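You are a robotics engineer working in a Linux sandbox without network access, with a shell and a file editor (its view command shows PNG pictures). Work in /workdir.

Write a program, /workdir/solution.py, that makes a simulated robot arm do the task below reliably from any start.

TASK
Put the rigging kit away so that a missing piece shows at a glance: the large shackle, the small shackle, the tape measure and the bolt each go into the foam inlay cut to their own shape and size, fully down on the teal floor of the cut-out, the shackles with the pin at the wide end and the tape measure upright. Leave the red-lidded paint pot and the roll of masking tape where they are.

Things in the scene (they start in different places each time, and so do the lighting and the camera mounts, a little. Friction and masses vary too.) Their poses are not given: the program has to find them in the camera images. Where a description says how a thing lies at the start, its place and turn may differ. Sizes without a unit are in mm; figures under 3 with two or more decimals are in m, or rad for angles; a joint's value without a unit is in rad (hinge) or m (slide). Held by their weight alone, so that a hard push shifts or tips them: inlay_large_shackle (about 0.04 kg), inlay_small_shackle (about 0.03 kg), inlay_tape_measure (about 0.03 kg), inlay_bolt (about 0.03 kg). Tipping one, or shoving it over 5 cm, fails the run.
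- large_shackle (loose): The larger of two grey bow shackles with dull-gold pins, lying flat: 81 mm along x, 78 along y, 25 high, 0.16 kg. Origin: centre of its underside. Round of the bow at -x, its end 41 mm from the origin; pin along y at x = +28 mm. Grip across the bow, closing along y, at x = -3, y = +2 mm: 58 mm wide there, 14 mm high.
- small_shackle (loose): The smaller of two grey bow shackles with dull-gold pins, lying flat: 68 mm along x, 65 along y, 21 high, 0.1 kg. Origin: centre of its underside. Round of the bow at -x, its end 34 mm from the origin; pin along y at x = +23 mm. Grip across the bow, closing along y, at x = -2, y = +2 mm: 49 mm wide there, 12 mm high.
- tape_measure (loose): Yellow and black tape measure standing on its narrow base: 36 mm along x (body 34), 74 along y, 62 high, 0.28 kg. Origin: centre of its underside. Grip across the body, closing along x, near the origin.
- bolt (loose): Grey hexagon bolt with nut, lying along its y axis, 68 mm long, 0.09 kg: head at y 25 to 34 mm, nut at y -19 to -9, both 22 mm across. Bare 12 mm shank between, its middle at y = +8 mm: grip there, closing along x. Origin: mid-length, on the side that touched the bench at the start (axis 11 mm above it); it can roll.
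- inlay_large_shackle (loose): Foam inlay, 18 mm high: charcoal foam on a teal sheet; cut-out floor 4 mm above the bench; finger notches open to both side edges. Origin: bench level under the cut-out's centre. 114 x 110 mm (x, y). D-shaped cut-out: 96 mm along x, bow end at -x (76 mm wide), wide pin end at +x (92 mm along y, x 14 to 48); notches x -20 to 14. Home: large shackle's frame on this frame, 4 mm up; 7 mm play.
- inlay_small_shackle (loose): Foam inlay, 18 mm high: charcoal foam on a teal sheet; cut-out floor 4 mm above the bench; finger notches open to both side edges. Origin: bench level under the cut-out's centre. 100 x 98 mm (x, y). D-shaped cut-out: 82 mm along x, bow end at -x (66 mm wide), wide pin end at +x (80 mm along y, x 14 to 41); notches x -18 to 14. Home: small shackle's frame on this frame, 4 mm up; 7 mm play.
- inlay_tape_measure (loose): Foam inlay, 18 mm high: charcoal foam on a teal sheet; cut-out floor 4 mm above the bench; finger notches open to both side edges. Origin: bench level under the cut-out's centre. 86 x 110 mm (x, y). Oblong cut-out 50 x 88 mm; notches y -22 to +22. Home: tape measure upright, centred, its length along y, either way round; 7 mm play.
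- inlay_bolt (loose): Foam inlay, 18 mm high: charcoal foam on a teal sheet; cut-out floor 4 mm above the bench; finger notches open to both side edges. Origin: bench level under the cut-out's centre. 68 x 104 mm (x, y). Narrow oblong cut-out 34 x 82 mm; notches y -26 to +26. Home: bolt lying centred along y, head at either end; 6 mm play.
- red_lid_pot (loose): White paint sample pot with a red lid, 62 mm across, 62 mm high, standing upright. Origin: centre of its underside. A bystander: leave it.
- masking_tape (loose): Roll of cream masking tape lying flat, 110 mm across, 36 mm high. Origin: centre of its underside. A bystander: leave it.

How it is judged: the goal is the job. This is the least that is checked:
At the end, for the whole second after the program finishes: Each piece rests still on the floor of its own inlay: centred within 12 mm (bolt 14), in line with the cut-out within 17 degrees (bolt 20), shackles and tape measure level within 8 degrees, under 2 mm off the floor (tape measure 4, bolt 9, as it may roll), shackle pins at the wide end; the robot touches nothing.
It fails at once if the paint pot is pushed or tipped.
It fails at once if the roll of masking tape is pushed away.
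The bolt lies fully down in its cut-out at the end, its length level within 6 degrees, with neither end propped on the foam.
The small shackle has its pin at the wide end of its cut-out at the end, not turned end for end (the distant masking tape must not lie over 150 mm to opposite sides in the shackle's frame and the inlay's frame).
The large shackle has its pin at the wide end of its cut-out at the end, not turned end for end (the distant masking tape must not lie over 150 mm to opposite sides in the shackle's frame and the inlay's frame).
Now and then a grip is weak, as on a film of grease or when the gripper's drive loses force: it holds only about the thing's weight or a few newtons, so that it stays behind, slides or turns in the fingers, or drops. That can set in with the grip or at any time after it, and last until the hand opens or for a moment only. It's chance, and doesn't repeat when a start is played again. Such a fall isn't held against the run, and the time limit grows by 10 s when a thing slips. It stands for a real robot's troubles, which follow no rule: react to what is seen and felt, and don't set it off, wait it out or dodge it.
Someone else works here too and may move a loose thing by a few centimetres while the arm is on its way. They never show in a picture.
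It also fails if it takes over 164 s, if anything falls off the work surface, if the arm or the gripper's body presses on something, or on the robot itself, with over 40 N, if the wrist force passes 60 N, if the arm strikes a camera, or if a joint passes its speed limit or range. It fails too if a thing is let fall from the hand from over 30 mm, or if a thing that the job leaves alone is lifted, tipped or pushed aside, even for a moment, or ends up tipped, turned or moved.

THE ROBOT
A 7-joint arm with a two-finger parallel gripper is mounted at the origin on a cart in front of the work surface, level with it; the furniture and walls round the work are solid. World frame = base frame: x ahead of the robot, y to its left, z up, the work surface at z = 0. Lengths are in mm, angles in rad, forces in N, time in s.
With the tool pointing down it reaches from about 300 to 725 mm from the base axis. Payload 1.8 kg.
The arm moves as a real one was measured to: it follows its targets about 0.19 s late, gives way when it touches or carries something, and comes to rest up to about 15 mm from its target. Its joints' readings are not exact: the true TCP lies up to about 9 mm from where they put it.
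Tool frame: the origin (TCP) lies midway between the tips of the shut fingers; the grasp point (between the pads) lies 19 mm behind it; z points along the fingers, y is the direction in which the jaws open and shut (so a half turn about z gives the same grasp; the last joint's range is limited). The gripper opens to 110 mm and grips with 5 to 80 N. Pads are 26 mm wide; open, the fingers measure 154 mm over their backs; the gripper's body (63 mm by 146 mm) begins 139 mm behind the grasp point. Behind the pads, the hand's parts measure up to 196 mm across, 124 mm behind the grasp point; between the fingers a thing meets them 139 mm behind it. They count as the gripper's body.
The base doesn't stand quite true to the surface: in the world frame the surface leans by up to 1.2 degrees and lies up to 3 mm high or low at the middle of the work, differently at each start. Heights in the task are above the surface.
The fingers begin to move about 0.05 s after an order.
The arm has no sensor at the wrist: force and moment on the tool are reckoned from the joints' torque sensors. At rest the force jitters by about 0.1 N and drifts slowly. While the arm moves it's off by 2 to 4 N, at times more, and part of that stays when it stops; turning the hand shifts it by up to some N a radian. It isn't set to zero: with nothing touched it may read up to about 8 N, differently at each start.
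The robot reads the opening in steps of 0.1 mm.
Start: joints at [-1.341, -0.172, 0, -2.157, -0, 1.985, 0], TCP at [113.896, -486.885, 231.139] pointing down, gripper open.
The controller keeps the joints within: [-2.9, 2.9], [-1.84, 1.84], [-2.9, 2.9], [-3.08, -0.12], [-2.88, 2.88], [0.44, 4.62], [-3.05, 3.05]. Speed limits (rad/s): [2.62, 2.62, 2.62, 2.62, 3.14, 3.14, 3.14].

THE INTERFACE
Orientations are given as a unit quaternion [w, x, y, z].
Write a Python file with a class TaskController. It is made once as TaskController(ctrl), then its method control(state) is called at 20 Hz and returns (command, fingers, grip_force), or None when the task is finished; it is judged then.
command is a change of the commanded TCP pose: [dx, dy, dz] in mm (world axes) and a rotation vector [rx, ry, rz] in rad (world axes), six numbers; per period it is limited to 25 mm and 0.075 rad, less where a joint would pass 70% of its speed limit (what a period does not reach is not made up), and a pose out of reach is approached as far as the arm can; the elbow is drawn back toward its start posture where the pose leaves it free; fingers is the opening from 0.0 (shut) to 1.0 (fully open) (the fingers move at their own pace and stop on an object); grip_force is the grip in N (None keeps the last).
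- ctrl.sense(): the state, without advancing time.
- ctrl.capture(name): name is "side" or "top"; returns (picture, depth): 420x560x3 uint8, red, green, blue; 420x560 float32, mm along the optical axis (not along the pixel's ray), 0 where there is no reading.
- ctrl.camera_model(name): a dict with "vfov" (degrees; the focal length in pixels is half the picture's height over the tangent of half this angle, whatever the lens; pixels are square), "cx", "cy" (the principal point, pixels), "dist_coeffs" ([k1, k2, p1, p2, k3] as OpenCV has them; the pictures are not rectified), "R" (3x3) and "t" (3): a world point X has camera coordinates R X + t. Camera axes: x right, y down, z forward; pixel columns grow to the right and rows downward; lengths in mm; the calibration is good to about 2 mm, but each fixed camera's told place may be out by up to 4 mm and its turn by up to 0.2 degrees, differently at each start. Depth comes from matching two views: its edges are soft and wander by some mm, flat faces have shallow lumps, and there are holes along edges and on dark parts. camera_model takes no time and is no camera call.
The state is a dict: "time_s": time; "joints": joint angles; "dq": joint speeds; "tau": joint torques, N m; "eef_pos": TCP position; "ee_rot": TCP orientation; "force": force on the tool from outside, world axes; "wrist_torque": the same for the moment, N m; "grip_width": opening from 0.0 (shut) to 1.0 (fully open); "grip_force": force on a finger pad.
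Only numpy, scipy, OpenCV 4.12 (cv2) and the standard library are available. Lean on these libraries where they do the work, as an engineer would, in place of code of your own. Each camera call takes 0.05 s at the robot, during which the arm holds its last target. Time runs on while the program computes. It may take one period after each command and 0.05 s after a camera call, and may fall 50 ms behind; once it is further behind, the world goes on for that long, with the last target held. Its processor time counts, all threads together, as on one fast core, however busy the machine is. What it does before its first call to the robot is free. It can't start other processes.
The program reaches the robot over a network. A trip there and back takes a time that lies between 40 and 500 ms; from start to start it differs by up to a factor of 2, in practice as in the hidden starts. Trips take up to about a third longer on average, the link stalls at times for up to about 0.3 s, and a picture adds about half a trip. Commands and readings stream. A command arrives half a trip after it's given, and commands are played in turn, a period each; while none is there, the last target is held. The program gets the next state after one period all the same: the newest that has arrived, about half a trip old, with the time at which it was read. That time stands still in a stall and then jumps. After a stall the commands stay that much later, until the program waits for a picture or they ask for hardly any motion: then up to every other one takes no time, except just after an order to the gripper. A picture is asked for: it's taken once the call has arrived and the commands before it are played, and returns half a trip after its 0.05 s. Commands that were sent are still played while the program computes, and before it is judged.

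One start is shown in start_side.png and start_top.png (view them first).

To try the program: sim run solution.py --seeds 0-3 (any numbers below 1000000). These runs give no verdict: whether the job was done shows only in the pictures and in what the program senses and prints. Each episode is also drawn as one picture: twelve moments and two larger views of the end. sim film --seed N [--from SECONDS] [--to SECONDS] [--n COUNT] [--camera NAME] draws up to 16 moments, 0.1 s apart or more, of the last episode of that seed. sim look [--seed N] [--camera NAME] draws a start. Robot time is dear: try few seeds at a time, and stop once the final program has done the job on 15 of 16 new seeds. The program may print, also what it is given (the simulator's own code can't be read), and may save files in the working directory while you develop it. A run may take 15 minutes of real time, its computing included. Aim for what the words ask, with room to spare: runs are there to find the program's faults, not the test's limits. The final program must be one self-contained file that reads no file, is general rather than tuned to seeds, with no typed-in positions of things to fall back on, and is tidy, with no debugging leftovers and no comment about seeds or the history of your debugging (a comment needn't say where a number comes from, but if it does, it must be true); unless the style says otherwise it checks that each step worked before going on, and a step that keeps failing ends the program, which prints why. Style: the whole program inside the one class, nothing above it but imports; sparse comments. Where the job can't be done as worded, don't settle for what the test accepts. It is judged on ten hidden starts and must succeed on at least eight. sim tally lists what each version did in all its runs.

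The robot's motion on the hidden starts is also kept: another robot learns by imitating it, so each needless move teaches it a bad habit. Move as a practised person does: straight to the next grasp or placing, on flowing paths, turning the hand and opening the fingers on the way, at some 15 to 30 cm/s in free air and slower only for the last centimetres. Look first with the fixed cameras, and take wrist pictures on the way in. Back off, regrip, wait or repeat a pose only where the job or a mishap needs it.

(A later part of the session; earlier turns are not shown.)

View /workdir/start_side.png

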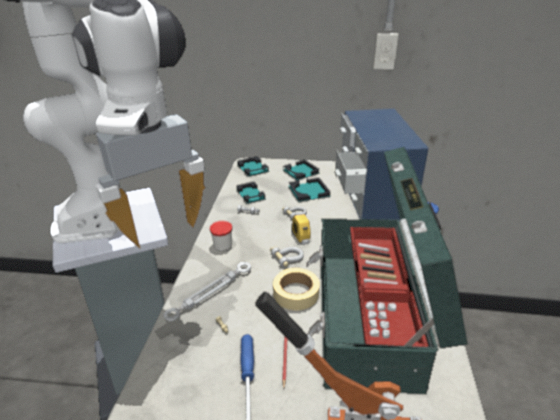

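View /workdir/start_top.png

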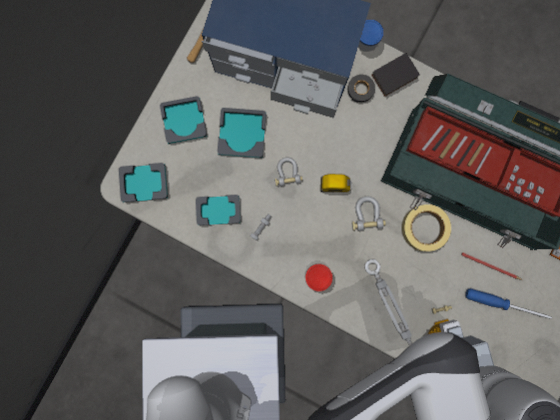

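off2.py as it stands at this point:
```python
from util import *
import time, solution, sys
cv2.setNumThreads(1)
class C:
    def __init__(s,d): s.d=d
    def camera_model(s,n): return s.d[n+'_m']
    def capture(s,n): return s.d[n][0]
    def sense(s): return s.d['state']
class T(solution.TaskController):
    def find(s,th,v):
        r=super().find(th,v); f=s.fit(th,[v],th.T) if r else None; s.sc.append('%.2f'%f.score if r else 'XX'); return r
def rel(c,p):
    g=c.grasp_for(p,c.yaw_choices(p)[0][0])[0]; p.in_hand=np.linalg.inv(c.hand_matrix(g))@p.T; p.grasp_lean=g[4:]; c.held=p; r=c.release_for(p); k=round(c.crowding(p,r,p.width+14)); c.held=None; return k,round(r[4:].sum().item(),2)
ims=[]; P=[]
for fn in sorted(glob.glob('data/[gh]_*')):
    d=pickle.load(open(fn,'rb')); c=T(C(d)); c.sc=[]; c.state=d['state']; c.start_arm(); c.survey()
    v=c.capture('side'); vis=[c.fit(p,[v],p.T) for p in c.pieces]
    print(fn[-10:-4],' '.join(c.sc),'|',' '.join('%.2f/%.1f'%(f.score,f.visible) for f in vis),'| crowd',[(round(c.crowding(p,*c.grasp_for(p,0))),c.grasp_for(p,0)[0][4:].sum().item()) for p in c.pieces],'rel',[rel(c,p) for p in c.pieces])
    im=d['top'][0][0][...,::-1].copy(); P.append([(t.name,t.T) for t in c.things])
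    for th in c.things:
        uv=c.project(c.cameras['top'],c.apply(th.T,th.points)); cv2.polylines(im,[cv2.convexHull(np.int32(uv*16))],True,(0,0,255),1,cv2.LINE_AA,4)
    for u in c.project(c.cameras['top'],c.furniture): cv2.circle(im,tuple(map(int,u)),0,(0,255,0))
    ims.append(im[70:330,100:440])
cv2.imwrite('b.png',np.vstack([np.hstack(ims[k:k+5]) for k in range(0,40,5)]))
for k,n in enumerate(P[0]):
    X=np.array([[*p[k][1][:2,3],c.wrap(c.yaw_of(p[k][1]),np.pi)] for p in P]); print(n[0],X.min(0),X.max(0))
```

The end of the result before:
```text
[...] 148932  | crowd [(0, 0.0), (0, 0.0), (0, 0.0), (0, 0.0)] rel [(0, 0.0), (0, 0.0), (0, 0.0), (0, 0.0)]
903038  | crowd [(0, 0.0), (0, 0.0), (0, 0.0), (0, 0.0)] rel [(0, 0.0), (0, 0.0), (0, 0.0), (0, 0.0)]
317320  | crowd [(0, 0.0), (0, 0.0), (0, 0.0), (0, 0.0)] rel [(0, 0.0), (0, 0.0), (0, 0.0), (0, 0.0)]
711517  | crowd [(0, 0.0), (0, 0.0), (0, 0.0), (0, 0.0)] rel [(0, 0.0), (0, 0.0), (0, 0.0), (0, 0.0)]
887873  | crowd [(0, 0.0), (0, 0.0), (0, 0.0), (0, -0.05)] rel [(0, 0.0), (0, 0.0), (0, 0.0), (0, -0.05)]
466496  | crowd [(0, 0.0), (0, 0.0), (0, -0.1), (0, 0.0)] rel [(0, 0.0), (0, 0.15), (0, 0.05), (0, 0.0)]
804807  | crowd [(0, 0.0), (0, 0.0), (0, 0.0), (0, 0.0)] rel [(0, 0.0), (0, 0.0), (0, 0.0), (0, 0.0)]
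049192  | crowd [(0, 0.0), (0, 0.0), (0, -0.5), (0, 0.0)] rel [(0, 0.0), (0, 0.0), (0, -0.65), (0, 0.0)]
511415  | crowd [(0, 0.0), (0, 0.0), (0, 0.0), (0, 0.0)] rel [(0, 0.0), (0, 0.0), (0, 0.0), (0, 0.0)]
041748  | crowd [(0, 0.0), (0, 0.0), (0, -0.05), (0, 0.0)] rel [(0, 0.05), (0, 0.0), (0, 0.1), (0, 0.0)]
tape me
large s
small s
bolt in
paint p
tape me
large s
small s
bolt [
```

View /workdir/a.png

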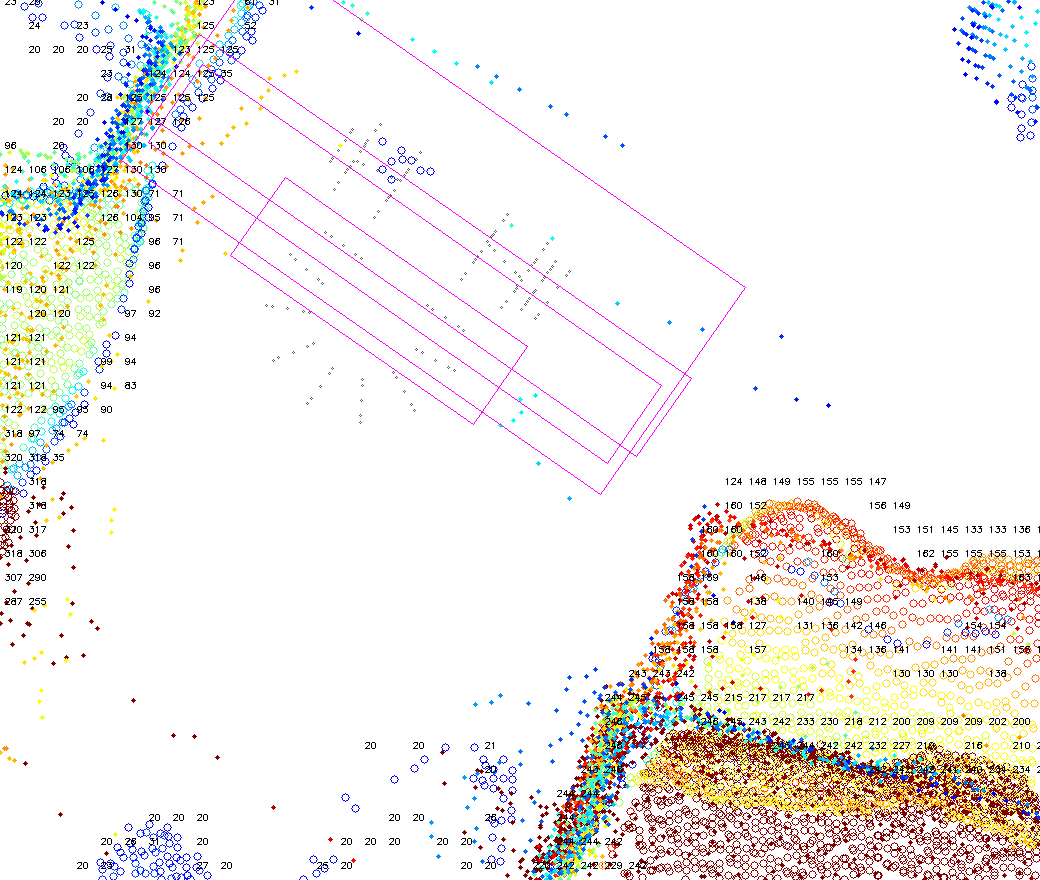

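```bash
cd /workdir && cat > off7.py <<'E'
exec(open('off2.py').read().split('ims=[]')[0])
ims=[];ts=[]
for fn in sorted(glob.glob('data/[gh]_*')):
    d=pickle.load(open(fn,'rb')); c=solution.TaskController(C(d)); c.state=d['state']; c.start_arm(); t=time.process_time(); c.survey(); t1=time.process_time(); p,y=c.choose_next(); c.grasp_for(p,y); ts.append((t1-t,time.process_time()-t1,len(c.furniture)))
    im=np.full((120,180,3),255,np.uint8)
    for th in c.things:
        for q in c.apply(th.T,th.shell): im[int((q[0]-170)/6),int((q[1]+620)/6)]=170
    for f in c.furniture: im[int((f[0]-170)/6),int((f[1]+620)/6)]=cv2.applyColorMap(np.uint8([[min(255,f[2])]]),cv2.COLORMAP_JET)[0,0]
    ims.append(im)
print(np.mean(ts,0),np.max(ts,0))
cv2.imwrite('a.png',cv2.resize(np.vstack([np.hstack(ims[k:k+5]) for k in range(0,40,5)]),None,fx=2,fy=2,interpolation=0))
E
OMP_NUM_THREADS=1 python off7.py
```

View /workdir/a.png

```text
[   1.662    0.061 1655.   ] [   2.607    0.176 1783.   ]
```

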